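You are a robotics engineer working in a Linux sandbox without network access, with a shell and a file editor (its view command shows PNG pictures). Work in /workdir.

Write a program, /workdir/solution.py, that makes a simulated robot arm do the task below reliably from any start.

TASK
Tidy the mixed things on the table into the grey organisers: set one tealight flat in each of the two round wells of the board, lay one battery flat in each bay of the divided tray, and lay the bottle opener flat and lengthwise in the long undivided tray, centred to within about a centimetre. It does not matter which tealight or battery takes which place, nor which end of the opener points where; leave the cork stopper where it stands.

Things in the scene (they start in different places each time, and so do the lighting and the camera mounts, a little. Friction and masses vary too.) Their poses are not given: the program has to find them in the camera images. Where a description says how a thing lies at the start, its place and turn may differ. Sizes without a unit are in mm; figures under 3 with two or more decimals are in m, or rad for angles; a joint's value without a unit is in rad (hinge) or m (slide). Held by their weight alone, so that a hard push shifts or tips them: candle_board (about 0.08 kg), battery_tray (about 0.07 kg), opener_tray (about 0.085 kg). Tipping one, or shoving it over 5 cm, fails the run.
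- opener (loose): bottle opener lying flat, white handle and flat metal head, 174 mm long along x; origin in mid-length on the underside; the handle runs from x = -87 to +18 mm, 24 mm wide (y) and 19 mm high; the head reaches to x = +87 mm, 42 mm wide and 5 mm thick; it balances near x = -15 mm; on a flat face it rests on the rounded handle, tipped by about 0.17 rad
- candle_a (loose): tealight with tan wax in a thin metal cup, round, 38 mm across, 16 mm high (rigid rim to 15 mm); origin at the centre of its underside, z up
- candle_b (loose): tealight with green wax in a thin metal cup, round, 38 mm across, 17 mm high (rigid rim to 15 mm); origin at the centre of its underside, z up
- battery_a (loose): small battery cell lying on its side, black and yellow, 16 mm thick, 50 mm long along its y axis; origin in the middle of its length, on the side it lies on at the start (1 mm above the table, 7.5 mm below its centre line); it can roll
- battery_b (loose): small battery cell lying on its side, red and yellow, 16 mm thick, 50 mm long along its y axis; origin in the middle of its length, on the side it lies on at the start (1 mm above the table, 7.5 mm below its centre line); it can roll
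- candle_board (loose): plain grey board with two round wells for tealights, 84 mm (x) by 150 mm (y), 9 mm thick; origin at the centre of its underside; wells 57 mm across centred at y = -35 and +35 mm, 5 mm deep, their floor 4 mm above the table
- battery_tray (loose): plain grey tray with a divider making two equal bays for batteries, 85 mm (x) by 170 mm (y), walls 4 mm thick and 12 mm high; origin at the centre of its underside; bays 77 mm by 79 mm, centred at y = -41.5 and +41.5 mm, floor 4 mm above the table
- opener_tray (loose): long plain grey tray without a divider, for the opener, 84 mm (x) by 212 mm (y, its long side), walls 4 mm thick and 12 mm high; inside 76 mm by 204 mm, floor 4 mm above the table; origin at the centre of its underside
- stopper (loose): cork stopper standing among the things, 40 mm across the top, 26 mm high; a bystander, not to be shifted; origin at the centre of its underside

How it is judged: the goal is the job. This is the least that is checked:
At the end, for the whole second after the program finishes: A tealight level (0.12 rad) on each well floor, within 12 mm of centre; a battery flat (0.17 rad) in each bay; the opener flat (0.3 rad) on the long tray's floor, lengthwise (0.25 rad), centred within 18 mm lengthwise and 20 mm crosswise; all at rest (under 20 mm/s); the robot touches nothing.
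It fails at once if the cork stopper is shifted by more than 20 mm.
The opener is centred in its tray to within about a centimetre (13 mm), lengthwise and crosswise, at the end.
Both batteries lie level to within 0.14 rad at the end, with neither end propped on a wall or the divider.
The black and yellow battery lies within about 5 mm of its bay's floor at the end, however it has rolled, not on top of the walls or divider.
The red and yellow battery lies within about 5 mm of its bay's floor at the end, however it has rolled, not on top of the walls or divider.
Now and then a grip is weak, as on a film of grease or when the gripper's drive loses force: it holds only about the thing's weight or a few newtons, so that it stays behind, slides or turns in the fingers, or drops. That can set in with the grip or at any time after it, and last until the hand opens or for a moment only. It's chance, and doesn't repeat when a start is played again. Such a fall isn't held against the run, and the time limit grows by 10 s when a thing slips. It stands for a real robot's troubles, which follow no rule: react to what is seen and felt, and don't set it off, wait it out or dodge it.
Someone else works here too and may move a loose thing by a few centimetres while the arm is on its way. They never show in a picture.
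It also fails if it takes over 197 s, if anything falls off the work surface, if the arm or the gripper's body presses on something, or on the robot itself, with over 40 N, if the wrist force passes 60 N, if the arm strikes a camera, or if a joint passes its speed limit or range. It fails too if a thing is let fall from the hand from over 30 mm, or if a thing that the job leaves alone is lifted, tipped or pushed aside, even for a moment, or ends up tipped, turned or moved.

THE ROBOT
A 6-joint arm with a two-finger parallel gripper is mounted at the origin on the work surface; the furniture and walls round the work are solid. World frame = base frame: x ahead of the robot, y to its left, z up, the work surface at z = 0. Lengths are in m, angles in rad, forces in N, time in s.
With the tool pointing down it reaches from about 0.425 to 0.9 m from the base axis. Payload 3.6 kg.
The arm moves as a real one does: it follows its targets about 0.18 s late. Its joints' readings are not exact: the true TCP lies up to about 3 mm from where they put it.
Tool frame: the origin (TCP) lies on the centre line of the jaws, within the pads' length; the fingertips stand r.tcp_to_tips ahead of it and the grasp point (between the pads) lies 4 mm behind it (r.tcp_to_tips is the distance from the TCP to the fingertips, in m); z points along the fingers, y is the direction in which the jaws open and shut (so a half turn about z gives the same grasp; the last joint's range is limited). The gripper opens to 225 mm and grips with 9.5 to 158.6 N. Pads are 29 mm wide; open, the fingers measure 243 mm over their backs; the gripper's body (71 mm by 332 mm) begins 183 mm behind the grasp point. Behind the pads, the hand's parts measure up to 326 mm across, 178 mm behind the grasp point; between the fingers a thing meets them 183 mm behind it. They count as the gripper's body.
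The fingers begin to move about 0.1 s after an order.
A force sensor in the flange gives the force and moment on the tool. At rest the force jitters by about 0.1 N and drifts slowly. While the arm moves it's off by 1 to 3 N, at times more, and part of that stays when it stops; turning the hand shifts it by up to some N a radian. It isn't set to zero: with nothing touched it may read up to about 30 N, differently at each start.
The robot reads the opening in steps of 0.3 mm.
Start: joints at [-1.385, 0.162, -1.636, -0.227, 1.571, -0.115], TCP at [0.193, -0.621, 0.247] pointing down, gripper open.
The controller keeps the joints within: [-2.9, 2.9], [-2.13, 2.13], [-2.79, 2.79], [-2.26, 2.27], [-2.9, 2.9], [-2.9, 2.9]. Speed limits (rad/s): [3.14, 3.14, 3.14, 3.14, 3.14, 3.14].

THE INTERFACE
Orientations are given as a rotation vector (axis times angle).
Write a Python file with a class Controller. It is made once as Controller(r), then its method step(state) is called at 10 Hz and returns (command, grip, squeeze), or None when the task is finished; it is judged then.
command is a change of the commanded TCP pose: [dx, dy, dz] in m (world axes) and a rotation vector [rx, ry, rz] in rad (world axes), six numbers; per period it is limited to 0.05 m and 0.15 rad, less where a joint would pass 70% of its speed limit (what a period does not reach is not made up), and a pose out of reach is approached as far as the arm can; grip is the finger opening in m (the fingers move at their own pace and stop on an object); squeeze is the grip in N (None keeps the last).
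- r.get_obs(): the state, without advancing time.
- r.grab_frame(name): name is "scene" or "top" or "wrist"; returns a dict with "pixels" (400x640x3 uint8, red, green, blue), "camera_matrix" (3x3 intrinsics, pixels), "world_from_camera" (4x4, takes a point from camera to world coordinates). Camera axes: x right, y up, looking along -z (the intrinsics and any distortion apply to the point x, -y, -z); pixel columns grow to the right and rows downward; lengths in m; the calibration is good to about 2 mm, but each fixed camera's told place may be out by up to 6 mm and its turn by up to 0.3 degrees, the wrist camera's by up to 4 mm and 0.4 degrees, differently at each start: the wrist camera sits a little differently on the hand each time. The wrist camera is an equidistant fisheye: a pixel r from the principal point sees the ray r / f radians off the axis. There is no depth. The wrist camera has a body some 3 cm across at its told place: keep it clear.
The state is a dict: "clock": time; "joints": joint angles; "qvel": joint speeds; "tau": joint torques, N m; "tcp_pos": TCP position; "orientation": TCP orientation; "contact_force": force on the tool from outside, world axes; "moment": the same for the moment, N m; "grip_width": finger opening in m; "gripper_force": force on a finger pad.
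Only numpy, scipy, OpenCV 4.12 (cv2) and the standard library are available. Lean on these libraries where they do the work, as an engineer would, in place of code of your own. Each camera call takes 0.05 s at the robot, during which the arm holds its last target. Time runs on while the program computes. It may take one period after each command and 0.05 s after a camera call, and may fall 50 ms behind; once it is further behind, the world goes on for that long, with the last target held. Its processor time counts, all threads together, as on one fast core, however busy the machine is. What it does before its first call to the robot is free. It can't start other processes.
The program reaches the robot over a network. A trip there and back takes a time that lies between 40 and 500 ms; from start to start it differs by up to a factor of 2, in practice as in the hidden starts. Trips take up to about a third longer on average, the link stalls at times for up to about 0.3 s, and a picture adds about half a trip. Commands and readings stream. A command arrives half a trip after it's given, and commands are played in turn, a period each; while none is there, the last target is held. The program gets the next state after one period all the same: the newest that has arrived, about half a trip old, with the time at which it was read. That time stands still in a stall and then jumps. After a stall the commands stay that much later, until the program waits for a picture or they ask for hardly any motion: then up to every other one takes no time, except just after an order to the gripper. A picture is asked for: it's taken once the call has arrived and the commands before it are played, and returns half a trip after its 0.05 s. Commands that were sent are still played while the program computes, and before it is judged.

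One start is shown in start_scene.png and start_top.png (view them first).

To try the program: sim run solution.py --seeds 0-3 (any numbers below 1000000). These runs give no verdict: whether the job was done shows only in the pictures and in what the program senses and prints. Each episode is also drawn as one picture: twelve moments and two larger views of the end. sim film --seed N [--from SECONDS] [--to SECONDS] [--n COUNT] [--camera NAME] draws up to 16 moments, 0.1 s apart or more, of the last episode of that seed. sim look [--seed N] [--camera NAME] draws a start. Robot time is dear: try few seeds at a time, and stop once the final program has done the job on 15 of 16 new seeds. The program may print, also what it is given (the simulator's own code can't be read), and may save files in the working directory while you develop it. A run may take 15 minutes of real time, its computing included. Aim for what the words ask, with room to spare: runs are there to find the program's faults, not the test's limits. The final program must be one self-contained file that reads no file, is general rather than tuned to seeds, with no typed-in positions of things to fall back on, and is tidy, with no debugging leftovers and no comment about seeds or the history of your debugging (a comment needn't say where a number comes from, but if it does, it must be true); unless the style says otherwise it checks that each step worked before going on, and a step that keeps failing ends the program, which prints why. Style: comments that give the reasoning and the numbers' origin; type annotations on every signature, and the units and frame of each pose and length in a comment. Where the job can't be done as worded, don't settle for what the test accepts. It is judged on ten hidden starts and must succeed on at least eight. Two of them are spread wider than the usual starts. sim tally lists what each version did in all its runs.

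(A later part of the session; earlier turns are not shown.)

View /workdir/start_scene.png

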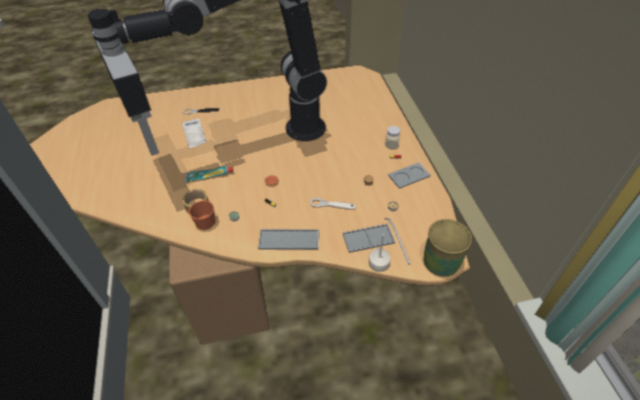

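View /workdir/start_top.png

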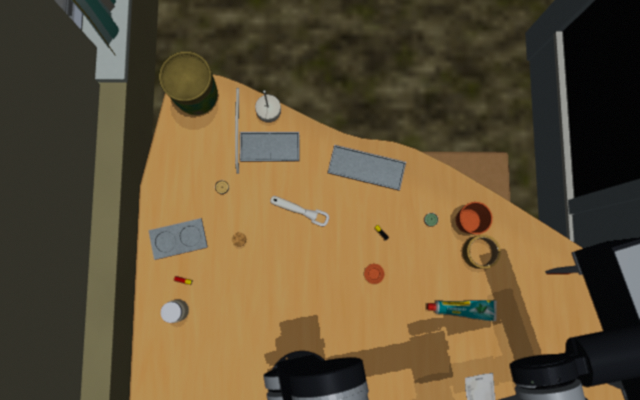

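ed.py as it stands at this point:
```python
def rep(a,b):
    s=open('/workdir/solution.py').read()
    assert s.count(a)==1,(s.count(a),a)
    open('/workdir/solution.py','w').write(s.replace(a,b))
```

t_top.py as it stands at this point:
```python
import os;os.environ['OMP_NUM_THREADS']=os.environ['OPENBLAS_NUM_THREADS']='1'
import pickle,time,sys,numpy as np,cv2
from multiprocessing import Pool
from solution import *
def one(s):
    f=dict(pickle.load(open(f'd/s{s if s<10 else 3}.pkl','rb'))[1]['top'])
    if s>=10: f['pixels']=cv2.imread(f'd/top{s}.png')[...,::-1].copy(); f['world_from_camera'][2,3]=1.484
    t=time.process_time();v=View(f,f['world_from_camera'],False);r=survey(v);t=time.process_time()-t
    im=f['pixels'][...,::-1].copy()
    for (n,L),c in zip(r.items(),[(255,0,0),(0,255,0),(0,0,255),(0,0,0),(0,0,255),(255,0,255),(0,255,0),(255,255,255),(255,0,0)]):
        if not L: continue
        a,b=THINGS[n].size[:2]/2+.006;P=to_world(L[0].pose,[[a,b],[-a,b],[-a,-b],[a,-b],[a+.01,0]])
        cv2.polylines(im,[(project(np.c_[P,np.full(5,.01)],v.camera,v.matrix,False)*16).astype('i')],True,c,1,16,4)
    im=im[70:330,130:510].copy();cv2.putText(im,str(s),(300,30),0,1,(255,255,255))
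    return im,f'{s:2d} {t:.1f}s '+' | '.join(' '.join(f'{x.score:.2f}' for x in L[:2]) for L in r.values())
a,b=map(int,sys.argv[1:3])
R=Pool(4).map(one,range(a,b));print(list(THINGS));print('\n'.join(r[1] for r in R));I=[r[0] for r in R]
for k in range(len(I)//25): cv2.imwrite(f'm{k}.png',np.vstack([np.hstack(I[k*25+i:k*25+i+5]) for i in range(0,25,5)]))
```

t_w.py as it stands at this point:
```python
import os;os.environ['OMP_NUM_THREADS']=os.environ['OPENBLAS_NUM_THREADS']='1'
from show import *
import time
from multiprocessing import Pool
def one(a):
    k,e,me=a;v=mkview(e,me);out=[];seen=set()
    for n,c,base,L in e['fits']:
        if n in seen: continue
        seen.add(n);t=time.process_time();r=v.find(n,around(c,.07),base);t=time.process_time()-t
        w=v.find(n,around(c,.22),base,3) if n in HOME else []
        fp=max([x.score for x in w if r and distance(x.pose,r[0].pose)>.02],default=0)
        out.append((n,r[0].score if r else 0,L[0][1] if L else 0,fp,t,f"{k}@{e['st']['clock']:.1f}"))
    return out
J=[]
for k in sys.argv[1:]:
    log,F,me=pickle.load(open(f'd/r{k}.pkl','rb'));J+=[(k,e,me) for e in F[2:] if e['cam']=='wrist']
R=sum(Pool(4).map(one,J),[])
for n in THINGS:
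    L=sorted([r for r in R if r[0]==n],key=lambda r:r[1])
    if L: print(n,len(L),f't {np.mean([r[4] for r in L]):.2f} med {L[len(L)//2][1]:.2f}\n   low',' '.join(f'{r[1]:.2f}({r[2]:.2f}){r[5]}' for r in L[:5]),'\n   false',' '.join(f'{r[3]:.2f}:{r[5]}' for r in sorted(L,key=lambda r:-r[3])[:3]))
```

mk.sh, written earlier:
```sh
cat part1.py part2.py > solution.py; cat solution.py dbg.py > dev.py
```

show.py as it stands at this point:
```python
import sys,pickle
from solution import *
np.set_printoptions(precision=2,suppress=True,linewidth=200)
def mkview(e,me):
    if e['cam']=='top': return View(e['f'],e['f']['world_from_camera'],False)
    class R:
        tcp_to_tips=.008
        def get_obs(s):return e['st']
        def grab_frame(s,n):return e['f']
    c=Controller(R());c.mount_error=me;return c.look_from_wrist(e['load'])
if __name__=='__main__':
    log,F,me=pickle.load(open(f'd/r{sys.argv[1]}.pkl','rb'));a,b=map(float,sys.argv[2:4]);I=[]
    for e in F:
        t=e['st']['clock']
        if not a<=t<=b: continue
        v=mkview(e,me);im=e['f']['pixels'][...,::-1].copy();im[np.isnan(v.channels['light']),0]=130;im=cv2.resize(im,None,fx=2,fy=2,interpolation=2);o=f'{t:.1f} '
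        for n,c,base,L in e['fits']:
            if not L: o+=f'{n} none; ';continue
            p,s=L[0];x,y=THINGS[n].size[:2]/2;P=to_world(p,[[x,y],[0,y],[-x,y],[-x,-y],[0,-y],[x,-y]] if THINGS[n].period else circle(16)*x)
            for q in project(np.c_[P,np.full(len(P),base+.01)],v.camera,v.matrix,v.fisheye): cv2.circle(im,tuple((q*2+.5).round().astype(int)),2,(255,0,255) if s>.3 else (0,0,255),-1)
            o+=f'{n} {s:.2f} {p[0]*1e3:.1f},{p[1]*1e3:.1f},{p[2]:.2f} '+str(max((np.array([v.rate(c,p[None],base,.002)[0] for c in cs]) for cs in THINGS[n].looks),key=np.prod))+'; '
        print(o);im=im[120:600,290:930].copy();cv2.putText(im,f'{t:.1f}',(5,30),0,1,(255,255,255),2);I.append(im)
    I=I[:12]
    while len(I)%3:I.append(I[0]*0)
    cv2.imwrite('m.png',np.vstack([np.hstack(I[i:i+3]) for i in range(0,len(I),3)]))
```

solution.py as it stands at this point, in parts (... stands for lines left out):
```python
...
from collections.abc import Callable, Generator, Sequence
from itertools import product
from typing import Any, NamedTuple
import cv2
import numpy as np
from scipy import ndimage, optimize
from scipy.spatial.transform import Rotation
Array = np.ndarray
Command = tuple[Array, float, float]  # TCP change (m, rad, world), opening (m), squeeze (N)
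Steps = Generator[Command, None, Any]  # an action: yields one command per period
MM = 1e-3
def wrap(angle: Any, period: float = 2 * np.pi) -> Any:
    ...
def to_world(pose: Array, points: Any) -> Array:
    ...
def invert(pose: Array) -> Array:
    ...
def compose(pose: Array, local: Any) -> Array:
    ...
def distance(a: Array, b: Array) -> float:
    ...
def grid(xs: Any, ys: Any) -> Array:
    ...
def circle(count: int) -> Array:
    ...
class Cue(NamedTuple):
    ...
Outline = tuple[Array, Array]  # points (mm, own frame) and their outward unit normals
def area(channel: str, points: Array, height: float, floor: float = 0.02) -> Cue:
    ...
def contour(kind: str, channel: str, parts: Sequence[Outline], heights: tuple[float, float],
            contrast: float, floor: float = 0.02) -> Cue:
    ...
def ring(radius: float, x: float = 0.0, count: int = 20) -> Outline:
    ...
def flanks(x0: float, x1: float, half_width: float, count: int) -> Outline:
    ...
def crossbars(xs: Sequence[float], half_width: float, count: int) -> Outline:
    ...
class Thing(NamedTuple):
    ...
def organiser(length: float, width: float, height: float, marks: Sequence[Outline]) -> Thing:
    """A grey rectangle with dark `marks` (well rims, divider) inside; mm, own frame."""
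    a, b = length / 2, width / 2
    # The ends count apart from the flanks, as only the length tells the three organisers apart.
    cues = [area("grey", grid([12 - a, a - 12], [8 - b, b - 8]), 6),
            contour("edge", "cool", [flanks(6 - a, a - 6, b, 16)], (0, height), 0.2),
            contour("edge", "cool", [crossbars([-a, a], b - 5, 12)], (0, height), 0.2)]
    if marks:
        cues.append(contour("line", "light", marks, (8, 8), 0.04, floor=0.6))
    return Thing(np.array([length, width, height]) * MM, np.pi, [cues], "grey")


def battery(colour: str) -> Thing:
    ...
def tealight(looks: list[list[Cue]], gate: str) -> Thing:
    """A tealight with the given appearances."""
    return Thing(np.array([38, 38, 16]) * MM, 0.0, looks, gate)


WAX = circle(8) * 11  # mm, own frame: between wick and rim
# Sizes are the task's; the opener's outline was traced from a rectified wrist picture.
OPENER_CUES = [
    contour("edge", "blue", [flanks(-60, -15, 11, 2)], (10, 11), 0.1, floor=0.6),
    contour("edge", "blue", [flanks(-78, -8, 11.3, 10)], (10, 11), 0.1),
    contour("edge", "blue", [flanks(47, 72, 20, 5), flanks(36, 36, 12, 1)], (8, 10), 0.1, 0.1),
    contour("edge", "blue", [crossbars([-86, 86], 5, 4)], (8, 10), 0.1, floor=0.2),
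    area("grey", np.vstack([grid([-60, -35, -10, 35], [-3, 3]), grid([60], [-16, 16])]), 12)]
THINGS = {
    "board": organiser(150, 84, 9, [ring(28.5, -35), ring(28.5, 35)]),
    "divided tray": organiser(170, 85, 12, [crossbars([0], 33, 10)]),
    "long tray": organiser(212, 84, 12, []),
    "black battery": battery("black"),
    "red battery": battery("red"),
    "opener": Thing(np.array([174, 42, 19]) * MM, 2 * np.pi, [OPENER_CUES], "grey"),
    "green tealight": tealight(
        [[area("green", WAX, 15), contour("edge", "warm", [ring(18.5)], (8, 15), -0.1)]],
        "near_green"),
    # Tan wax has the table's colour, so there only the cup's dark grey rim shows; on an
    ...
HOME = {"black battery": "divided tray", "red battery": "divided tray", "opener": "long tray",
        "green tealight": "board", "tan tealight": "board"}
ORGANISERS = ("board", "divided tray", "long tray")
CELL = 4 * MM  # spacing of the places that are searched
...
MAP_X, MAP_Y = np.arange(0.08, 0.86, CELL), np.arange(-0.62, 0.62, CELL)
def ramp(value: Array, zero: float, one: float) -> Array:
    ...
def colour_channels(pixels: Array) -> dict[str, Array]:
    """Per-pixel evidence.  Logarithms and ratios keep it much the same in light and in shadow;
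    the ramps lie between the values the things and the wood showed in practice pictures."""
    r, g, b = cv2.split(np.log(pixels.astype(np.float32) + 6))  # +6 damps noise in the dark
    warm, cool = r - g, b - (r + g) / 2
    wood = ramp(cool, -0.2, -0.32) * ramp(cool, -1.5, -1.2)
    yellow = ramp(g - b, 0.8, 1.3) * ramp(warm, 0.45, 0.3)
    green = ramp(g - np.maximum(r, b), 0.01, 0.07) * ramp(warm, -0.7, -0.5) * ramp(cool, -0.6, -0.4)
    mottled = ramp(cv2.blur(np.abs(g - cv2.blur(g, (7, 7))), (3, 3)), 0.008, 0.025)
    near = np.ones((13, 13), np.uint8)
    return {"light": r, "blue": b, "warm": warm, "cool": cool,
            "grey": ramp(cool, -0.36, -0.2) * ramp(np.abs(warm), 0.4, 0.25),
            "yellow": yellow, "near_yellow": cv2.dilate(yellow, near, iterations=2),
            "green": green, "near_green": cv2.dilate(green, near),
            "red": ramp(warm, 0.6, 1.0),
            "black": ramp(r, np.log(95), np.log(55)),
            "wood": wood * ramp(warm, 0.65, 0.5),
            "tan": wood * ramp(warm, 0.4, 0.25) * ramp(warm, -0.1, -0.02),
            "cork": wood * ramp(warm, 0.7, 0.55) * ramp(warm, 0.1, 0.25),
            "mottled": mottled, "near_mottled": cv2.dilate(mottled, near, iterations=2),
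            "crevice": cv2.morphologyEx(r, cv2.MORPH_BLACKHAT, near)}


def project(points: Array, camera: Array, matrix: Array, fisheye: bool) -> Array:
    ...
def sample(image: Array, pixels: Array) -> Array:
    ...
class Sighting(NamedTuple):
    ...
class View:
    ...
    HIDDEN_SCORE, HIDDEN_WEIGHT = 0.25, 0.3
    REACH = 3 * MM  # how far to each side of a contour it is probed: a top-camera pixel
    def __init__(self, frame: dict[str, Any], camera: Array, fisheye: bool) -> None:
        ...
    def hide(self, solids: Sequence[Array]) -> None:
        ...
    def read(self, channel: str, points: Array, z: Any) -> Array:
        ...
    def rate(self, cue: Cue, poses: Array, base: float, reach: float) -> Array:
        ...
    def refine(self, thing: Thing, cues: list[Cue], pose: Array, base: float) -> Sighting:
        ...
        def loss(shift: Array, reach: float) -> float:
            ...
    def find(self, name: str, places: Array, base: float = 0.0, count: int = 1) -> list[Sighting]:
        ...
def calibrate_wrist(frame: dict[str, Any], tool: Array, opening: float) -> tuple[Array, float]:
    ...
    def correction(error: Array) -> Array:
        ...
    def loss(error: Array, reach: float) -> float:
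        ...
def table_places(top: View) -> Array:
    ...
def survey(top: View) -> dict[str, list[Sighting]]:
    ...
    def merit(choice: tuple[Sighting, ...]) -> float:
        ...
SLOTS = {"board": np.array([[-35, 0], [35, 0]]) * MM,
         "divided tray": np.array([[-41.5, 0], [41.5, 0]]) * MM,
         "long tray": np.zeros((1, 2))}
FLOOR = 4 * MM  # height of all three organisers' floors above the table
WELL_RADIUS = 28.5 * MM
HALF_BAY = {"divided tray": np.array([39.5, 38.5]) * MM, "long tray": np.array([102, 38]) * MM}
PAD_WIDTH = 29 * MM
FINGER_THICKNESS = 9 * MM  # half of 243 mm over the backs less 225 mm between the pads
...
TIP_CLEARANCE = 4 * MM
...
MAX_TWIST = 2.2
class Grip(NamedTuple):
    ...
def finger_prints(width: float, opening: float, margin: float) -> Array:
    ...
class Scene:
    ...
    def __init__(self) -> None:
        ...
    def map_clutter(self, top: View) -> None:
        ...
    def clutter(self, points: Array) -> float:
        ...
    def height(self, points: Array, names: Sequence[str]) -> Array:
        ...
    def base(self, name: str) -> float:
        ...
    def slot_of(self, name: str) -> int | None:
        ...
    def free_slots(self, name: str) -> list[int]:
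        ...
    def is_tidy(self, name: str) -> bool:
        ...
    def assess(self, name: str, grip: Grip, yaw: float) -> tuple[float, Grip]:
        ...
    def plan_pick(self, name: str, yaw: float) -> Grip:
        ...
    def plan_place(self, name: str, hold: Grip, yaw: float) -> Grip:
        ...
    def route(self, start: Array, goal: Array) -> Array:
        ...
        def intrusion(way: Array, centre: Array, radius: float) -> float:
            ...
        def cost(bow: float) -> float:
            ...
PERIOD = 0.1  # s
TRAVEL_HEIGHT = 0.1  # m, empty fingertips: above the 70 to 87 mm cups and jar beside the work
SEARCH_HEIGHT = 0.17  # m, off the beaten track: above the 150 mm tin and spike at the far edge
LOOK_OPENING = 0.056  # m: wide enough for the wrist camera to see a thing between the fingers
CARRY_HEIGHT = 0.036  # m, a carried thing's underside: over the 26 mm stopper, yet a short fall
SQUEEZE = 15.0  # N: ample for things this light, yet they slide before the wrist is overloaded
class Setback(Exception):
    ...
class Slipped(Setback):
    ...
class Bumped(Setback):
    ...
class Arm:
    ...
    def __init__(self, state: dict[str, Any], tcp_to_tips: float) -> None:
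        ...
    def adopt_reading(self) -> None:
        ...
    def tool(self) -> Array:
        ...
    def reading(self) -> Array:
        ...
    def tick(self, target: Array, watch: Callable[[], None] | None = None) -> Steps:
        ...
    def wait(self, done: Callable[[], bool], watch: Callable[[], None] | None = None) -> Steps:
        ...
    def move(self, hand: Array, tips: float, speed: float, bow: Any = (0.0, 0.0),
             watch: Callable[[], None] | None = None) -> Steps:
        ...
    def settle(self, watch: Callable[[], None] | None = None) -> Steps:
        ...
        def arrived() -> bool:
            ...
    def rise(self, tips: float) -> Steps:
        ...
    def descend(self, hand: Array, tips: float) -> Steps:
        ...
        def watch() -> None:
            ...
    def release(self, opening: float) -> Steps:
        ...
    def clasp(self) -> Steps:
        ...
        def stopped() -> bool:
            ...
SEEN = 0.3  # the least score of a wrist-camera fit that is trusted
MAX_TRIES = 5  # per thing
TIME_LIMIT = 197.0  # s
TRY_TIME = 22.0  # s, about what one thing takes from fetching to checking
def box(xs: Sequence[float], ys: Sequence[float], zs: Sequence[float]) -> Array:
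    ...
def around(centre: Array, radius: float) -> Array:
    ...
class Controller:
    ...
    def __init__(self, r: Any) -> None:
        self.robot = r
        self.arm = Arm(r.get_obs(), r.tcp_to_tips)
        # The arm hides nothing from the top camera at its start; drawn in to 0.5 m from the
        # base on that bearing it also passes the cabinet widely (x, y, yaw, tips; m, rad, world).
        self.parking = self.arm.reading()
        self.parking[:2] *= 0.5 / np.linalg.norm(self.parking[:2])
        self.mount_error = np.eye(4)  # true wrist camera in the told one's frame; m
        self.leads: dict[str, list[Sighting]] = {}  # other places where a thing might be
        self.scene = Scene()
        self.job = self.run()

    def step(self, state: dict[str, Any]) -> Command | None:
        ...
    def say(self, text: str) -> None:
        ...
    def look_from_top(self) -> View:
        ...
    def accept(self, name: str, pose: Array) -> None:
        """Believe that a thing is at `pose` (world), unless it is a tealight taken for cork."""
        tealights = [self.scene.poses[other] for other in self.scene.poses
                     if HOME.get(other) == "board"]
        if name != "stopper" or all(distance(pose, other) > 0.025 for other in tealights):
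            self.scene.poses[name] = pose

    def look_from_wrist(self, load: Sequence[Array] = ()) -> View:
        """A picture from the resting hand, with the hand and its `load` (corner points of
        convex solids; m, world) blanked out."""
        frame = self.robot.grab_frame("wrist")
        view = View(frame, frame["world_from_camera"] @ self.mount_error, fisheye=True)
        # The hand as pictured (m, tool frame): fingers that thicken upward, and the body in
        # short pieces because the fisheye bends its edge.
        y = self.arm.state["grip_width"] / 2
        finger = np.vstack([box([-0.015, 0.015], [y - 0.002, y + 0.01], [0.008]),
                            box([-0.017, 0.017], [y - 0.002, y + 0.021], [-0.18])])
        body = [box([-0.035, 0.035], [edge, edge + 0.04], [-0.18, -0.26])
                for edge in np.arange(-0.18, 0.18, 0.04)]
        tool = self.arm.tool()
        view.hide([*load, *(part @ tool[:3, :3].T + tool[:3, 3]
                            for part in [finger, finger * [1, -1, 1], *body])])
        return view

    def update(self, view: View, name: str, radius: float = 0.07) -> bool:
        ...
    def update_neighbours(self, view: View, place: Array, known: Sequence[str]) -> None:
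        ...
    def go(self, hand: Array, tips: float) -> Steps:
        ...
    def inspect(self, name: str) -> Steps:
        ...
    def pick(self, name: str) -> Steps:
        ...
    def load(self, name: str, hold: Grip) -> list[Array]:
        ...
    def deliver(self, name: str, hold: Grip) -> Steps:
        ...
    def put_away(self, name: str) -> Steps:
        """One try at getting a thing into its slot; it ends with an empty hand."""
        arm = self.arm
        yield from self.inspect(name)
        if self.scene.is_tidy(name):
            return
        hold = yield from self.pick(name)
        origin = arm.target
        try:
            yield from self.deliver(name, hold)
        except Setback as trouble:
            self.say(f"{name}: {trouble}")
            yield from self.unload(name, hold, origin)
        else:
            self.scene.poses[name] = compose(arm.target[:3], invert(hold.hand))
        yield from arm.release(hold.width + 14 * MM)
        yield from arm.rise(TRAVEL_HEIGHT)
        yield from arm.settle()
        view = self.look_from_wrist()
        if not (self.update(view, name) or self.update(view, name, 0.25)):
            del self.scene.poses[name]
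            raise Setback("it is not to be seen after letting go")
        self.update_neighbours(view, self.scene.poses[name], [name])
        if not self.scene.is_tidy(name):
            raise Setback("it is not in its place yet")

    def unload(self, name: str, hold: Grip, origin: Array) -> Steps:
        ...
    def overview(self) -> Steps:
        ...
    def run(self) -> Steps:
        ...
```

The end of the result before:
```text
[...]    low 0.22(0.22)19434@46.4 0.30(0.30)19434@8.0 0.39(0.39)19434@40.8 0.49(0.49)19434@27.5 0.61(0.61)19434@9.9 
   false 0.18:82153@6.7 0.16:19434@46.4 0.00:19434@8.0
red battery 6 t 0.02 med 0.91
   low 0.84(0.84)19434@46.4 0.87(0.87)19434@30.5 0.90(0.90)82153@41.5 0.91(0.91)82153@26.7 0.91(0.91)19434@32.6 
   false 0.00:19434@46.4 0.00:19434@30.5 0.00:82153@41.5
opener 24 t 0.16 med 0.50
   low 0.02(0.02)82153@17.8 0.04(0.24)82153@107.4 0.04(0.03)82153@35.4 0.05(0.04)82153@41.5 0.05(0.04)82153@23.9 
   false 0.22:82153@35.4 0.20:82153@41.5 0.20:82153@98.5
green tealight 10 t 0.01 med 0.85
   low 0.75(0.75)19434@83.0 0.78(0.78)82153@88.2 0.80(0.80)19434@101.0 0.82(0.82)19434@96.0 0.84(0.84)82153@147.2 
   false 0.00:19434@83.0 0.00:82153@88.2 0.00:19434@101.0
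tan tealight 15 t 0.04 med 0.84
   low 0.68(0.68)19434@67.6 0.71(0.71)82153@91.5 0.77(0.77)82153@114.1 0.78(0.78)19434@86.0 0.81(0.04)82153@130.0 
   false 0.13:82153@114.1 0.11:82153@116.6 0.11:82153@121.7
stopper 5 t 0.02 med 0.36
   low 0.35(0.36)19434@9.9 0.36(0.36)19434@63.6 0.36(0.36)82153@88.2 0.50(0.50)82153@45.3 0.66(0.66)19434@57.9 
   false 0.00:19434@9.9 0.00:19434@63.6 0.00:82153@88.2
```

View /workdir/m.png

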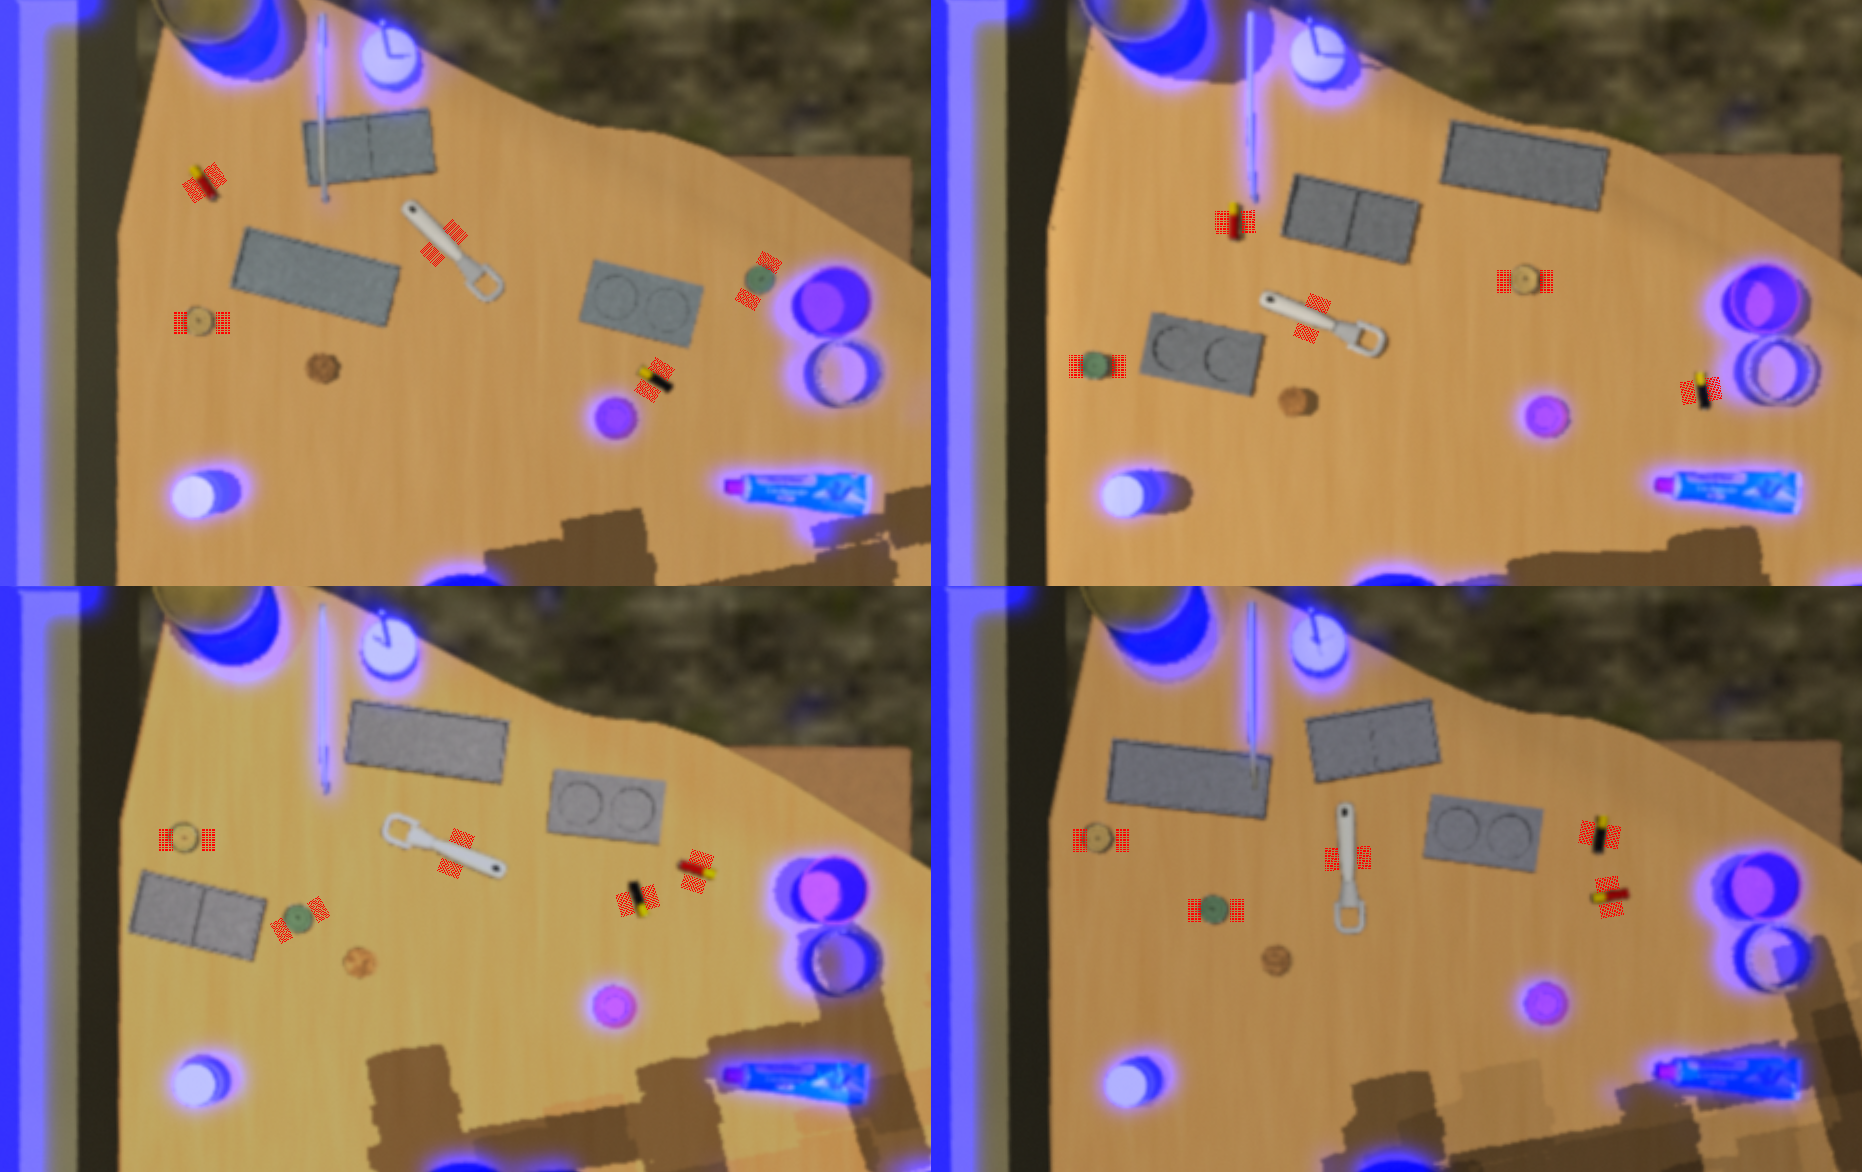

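```bash
cd /workdir; python3 - <<'E'
s=open('show.py').read()
s=s.replace("""    log,F,me=pickle.load(open(f'd/r{sys.argv[1]}.pkl','rb'));a,b=map(float,sys.argv[2:4]);I=[]
    for e in F:
        t=e['st']['clock']
        if not a<=t<=b: continue
""","""    I=[];J=[];redo='-r' in sys.argv
    for x in sys.argv[1+redo:]:
        k,r=x.split('@');r=[float(u) for u in r.split('-')];log,F,me=pickle.load(open(f'd/r{k}.pkl','rb'))
        J+=[(e,me) for e in F if r[0]-.06<=e['st']['clock']<=r[-1]+.06]
    for e,me in J:
        t=e['st']['clock']
""").replace("            if not L:","            if redo and v.fisheye: L=v.find(n,around(c,.07),base)\n            if not L:")
open('show.py','w').write(s)
E
python3 show.py -r 19434@8 19434@46.4 19434@30.5 82153@17.8 82153@41.5 82153@61.3 82153@91.5 82153@98.5 82153@111.1
python3 -c "
import pickle
F=pickle.load(open('d/r19434.pkl','rb'))[1];p=F[2]['f']['pixels'];print(p[160:215:3,308].tolist())"
```

View /workdir/m.png

```text
8.0 black battery 0.30 330.6,301.8,5.07 [1.   0.34 0.87]; black battery 0.30 330.6,301.7,5.07 [1.   0.34 0.87]; 
46.4 red battery 0.84 598.9,-160.6,3.14 [1.   1.   0.84]; divided tray 0.41 597.7,-200.6,1.54 [0.93 0.83 0.69 0.77]; black battery 0.22 596.8,-242.4,-0.04 [1.   0.27 0.82]; opener 0.17 512.4,-79.6,3.25 [0.92 0.87 0.33 0.84 0.77]; 
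30.5 red battery 0.87 590.7,259.6,2.95 [1.   0.98 0.89]; board 0.52 610.8,100.2,1.81 [1.   0.84 0.73 0.84]; long tray 0.31 430.4,230.6,1.58 [0.83 0.62 0.61]; 
17.8 divided tray 0.47 561.1,59.4,1.36 [1.   0.88 0.9  0.6 ]; opener 0.02 496.9,106.0,0.19 [0.7  0.24 0.75 0.25 0.68]; 
41.5 red battery 0.90 569.9,99.9,6.08 [1.  1.  0.9]; divided tray 0.44 561.6,60.8,1.35 [0.93 0.85 0.76 0.72]; black battery 0.90 552.9,18.3,6.09 [1.  1.  0.9]; opener 0.05 493.4,68.9,2.58 [0.84 0.39 0.33 0.63 0.68]; 
61.3 opener 0.36 635.8,-171.6,4.65 [0.84 0.71 0.69 0.88 0.98]; opener 0.36 635.8,-171.6,4.65 [0.84 0.71 0.69 0.88 0.98]; 
91.5 tan tealight 0.71 497.4,-180.6,0.00 [0.88 1.   0.84 0.96]; long tray 0.81 630.6,-169.3,1.40 [1.   0.91 0.9 ]; opener 0.77 630.3,-169.7,4.55 [0.97 0.89 0.93 0.97 1.  ]; 
98.5 opener 0.50 631.9,-170.9,4.56 [0.95 0.85 0.67 0.94 1.  ]; opener 0.50 631.9,-170.9,4.56 [0.95 0.85 0.67 0.94 1.  ]; 
111.1 opener 0.67 631.3,-170.7,4.54 [0.93 0.82 0.92 0.95 1.  ]; opener 0.67 631.1,-170.7,4.54 [0.95 0.81 0.91 0.95 1.  ]; long tray 0.69 631.9,-171.2,1.40 [0.93 0.86 0.86]; 
[[202, 165, 106], [168, 140, 51], [171, 143, 38], [170, 143, 43], [165, 138, 43], [145, 116, 58], [127, 99, 61], [114, 90, 61], [134, 103, 64], [142, 115, 81], [129, 101, 66], [146, 113, 69], [144, 112, 67], [175, 138, 84], [201, 160, 100], [201, 162, 101], [200, 160, 101], [200, 161, 101], [200, 160, 101]]
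```

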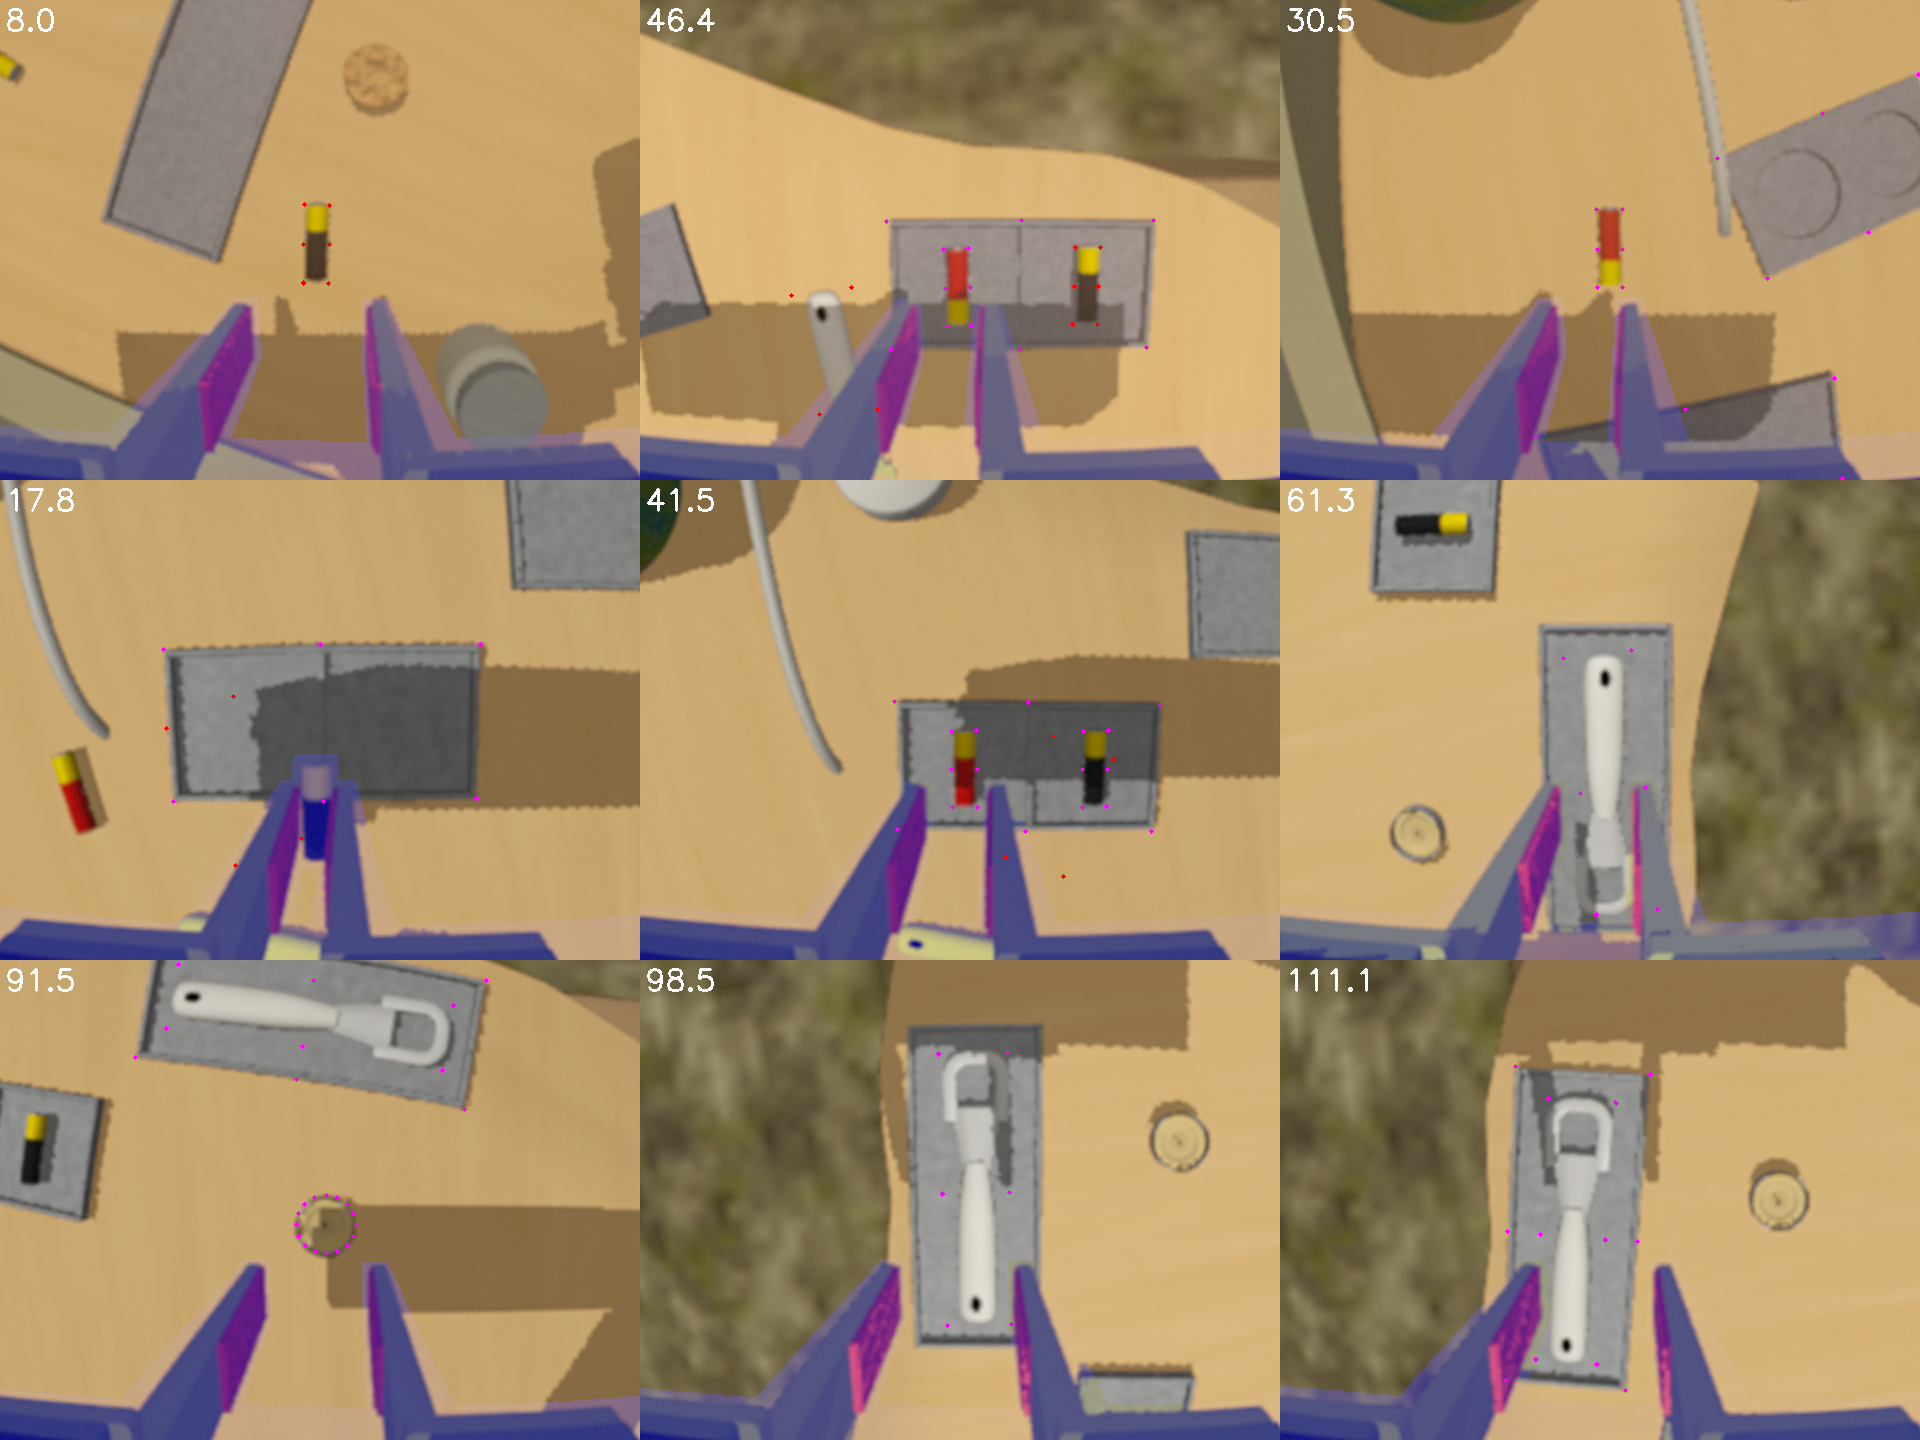

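```bash
cd /workdir; python3 - <<'E'
from ed import rep
rep("ramp(g - b, 0.8, 1.3)","ramp(g - b, 0.7, 1.1)")
rep('''            "red": ramp(warm, 0.6, 1.0),
            "black": ramp(r, np.log(95), np.log(55)),
''','''            "red": red,
            # Glare turns the black cell brown, but it stays darker than all round it.
            "black": np.maximum(ramp(r, 4.4, 3.9), ramp(crevice, 0.15, 0.4)) * (1 - red),
''')
rep('''    return {"light"''','''    crevice = cv2.morphologyEx(r, cv2.MORPH_BLACKHAT, np.ones((19, 19), np.uint8))
    red = ramp(warm, 0.5, 0.85)
    return {"light"''')
rep('"crevice": cv2.morphologyEx(r, cv2.MORPH_BLACKHAT, near)}','"crevice": crevice}')
rep('0.04, floor=0.6))','0.04, floor=0.7))')
rep('''    contour("edge", "blue", [flanks(-78, -8, 11.3, 10)], (10, 11), 0.1),
    contour("edge", "blue", [flanks(47, 72, 20, 5), flanks(36, 36, 12, 1)], (8, 10), 0.1, 0.1),
''','''    contour("edge", "blue", [flanks(-78, -8, 11.3, 10), flanks(8, 20, 8.7, 2)], (10, 11), 0.1),
    contour("edge", "blue", [flanks(47, 72, 20, 4), flanks(33, 38, 12, 2)], (8, 10), 0.1, 0.1),
''')
rep('''        yield from arm.rise(TRAVEL_HEIGHT)
        yield from arm.settle()
        view''','''        yield from arm.rise(TRAVEL_HEIGHT)
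        arm.opening = 0.08  # m; with a step back (m, hand frame) the fingers hide nothing
        yield from self.go(compose(arm.target[:3], [-0.035, 0, 0]), TRAVEL_HEIGHT)
        view''')
rep('''        """Believe that a thing is at `pose` (world), unless it is a tealight taken for cork."""
        tealights = [self.scene.poses[other] for other in self.scene.poses
                     if HOME.get(other) == "board"]
        if name != "stopper" or all(distance(pose, other) > 0.025 for other in tealights):
            self.scene.poses[name] = pose
''','''        """Believe that a thing is at `pose` (m, rad, world), as the latest picture shows."""
        poses = self.scene.poses
        if name == "stopper" and any(distance(pose, poses[other]) < 0.025
                                     for other in poses if HOME.get(other) == "board"):
            return  # a tealight taken for cork
        for other in poses.keys() - self.just_seen:  # an organiser takes its contents along
            if HOME.get(other) == name and self.scene.slot_of(other) is not None:
                poses[other] = compose(pose, compose(invert(poses[name]), poses[other]))
        poses[name] = pose
        self.just_seen.add(name)
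''')
rep('''        self.scene = Scene()
''','''        self.just_seen: set[str] = set()  # the things measured in the latest picture
        self.scene = Scene()
''')
rep('''self.mount_error, fisheye=True)
''','''self.mount_error, fisheye=True)
        self.just_seen.clear()
''')
E
python3 t_top.py 0 50 | awk '{print}' | cut -c1-110 | sort -t'|' -k4 | head -12;  python3 t_w.py 82153 19434 | grep -A2 batt; sh mk.sh; sim run dev.py --seeds 0,3,4,5
```

```text
['board', 'divided tray', 'long tray', 'black battery', 'red battery', 'opener', 'green tealight', 'tan tealig
25 3.4s 0.66 | 0.59 | 0.83 | 0.82 0.40 | 0.85 | 0.93 | 0.96 0.43 | 0.40 0.08 | 0.60 0.19
23 3.0s 0.71 | 0.61 | 0.86 | 0.87 0.74 | 0.93 | 0.95 | 0.97 0.38 | 0.39 0.06 | 0.27 0.26
34 2.8s 0.74 | 0.76 | 0.83 | 0.89 0.47 | 0.70 | 0.94 | 0.96 0.53 | 0.79 0.10 | 0.59 0.18
13 3.3s 0.75 | 0.75 | 0.86 | 0.89 0.59 | 0.89 | 0.94 | 0.96 0.33 | 0.81 0.12 | 0.56 0.21
41 2.9s 0.75 | 0.77 | 0.81 | 0.89 0.63 | 0.92 | 0.93 | 0.96 0.36 | 0.62 0.08 | 0.68
20 3.6s 0.67 | 0.55 | 0.87 | 0.89 0.64 | 0.89 | 0.94 | 0.96 0.56 | 0.67 0.08 | 0.74 0.17
42 2.9s 0.75 | 0.63 | 0.85 | 0.89 0.65 | 0.88 | 0.95 | 0.95 0.31 | 0.85 0.07 | 0.73 0.19
49 2.6s 0.77 | 0.81 | 0.86 | 0.90 0.27 | 0.91 | 0.94 | 0.97 0.36 | 0.83 0.07 | 0.53 0.15
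15 3.1s 0.72 | 0.70 | 0.80 | 0.90 0.57 | 0.89 | 0.93 | 0.95 0.67 | 0.76 0.13 | 0.67 0.19
30 3.0s 0.74 | 0.59 | 0.84 | 0.90 0.71 | 0.92 | 0.96 | 0.96 0.35 | 0.78 0.12 | 0.53 0.18
18 2.8s 0.70 | 0.68 | 0.82 | 0.91 0.44 | 0.92 | 0.95 | 0.97 0.45 | 0.59 0.11 | 0.81
black battery 11 t 0.01 med 0.90
   low 0.84(0.22)19434@46.4 0.86(0.49)19434@27.5 0.88(0.30)19434@8.0 0.89(0.72)19434@13.3 0.90(0.90)82153@23.9 
   false 0.43:82153@6.7 0.36:19434@46.4 0.32:82153@23.9
red battery 6 t 0.02 med 0.91
   low 0.84(0.84)19434@46.4 0.89(0.87)19434@30.5 0.90(0.90)82153@41.5 0.91(0.91)82153@26.7 0.91(0.91)19434@32.6 
   false 0.00:19434@46.4 0.00:19434@30.5 0.00:82153@41.5
seed 0: ran (122.65 s, 9.29 s of it while the program computed)
  peaks (forces smoothed over 0.04 s; joint_speed as a share of its limit): {'wrist_N': 3.44, 'joint_speed': 0.38}
  printed:
     24.6 s  black battery: in place [ 2.  -1.1]-0.01
    log 21671
     34.8 s  red battery: it slipped in the fingers
     38.6 s  red battery: it is not in its place yet
     55.4 s  red battery: in place [ 0.  -0.6]-0.02
     73.3 s  opener: in place [-1.3  0.7]+0.00
     91.2 s  green tealight: in place [-0.6  0.8]
    114.1 s  tan tealight: in place [-0.   0.1]
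    118.3 s  done: all five things are in their places [ 1.7 -4. ]+0.03 [ 2.3 -2.6]+0.02 [-0.1  0.2]+0.01 [-1.2  0.2] [-1.   0.8]
seed 3: ran (182.9 s, 30.97 s of it while the program computed)
  peaks (forces smoothed over 0.04 s; joint_speed as a share of its limit): {'wrist_N': 4.15, 'joint_speed': 0.37}; upsets: ['candle_a was moved 25 mm at 6.5 s']
  printed:
     22.9 s  black battery: in place [-1.4 -1.3]+0.01
    log 34656
     43.7 s  red battery: in place [ 0.2 -0.5]+0.01
     60.8 s  opener: it is not to be seen after letting go
     67.8 s  opener: it is not where it was expected
     88.9 s  opener: in place [-0.3 -2.6]-0.00
    107.2 s  green tealight: in place [ 0.1 -1.1]
    126.0 s  tan tealight: in place [0.  0.6]
    150.3 s  opener: in place [-0.4 -2.6]+0.00
    173.8 s  opener: in place [-0.4 -2.7]+0.00
    177.9 s  giving up: no time is left for opener
seed 4: ran (114.81 s, 9.34 s of it while the program computed)
  peaks (forces smoothed over 0.04 s; joint_speed as a share of its limit): {'wrist_N': 4.43, 'joint_speed': 0.39}
  printed:
     26.8 s  black battery: in place [0.6 1. ]-0.00
    log 41334
     46.1 s  red battery: in place [-0.8 -0.6]-0.01
     65.5 s  opener: in place [3.3 1.7]-0.01
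     84.0 s  green tealight: in place [0.5 0.2]
    105.0 s  tan tealight: in place [-0.   2.4]
    109.6 s  done: all five things are in their places [4.3 0.6]+0.02 [ 0.2 -1. ]-0.01 [0.7 0.7]-0.01 [ 1.1 -0.9] [0.8 2. ]
seed 5: ran (111.25 s, 9.38 s of it while the program computed)
  peaks (forces smoothed over 0.04 s; joint_speed as a share of its limit): {'wrist_N': 3.05, 'joint_speed': 0.26}
  printed:
     24.7 s  black battery: in place [ 1.8 -1. ]+0.00
    log 85526
     45.3 s  red battery: in place [-2.4  1.3]+0.00
     61.6 s  opener: in place [-1.1  2.2]+0.02
     81.5 s  green tealight: in place [0.3 2.1]
    101.5 s  tan tealight: in place [-0.4  0.4]
    106.3 s  done: all five things are in their places [ 2.2 -2.4]+0.02 [2.8 1.1]+0.01 [-0.6  1.2]-0.00 [-0.3  1.4] [-1.8 -0.2]
seed 0 drawn, picture: /workdir/pics/film_21_0.png
seed 3 drawn, picture: /workdir/pics/film_21_3.png
seed 4 drawn, picture: /workdir/pics/film_21_4.png
seed 5 drawn, picture: /workdir/pics/film_21_5.png
4 run
```

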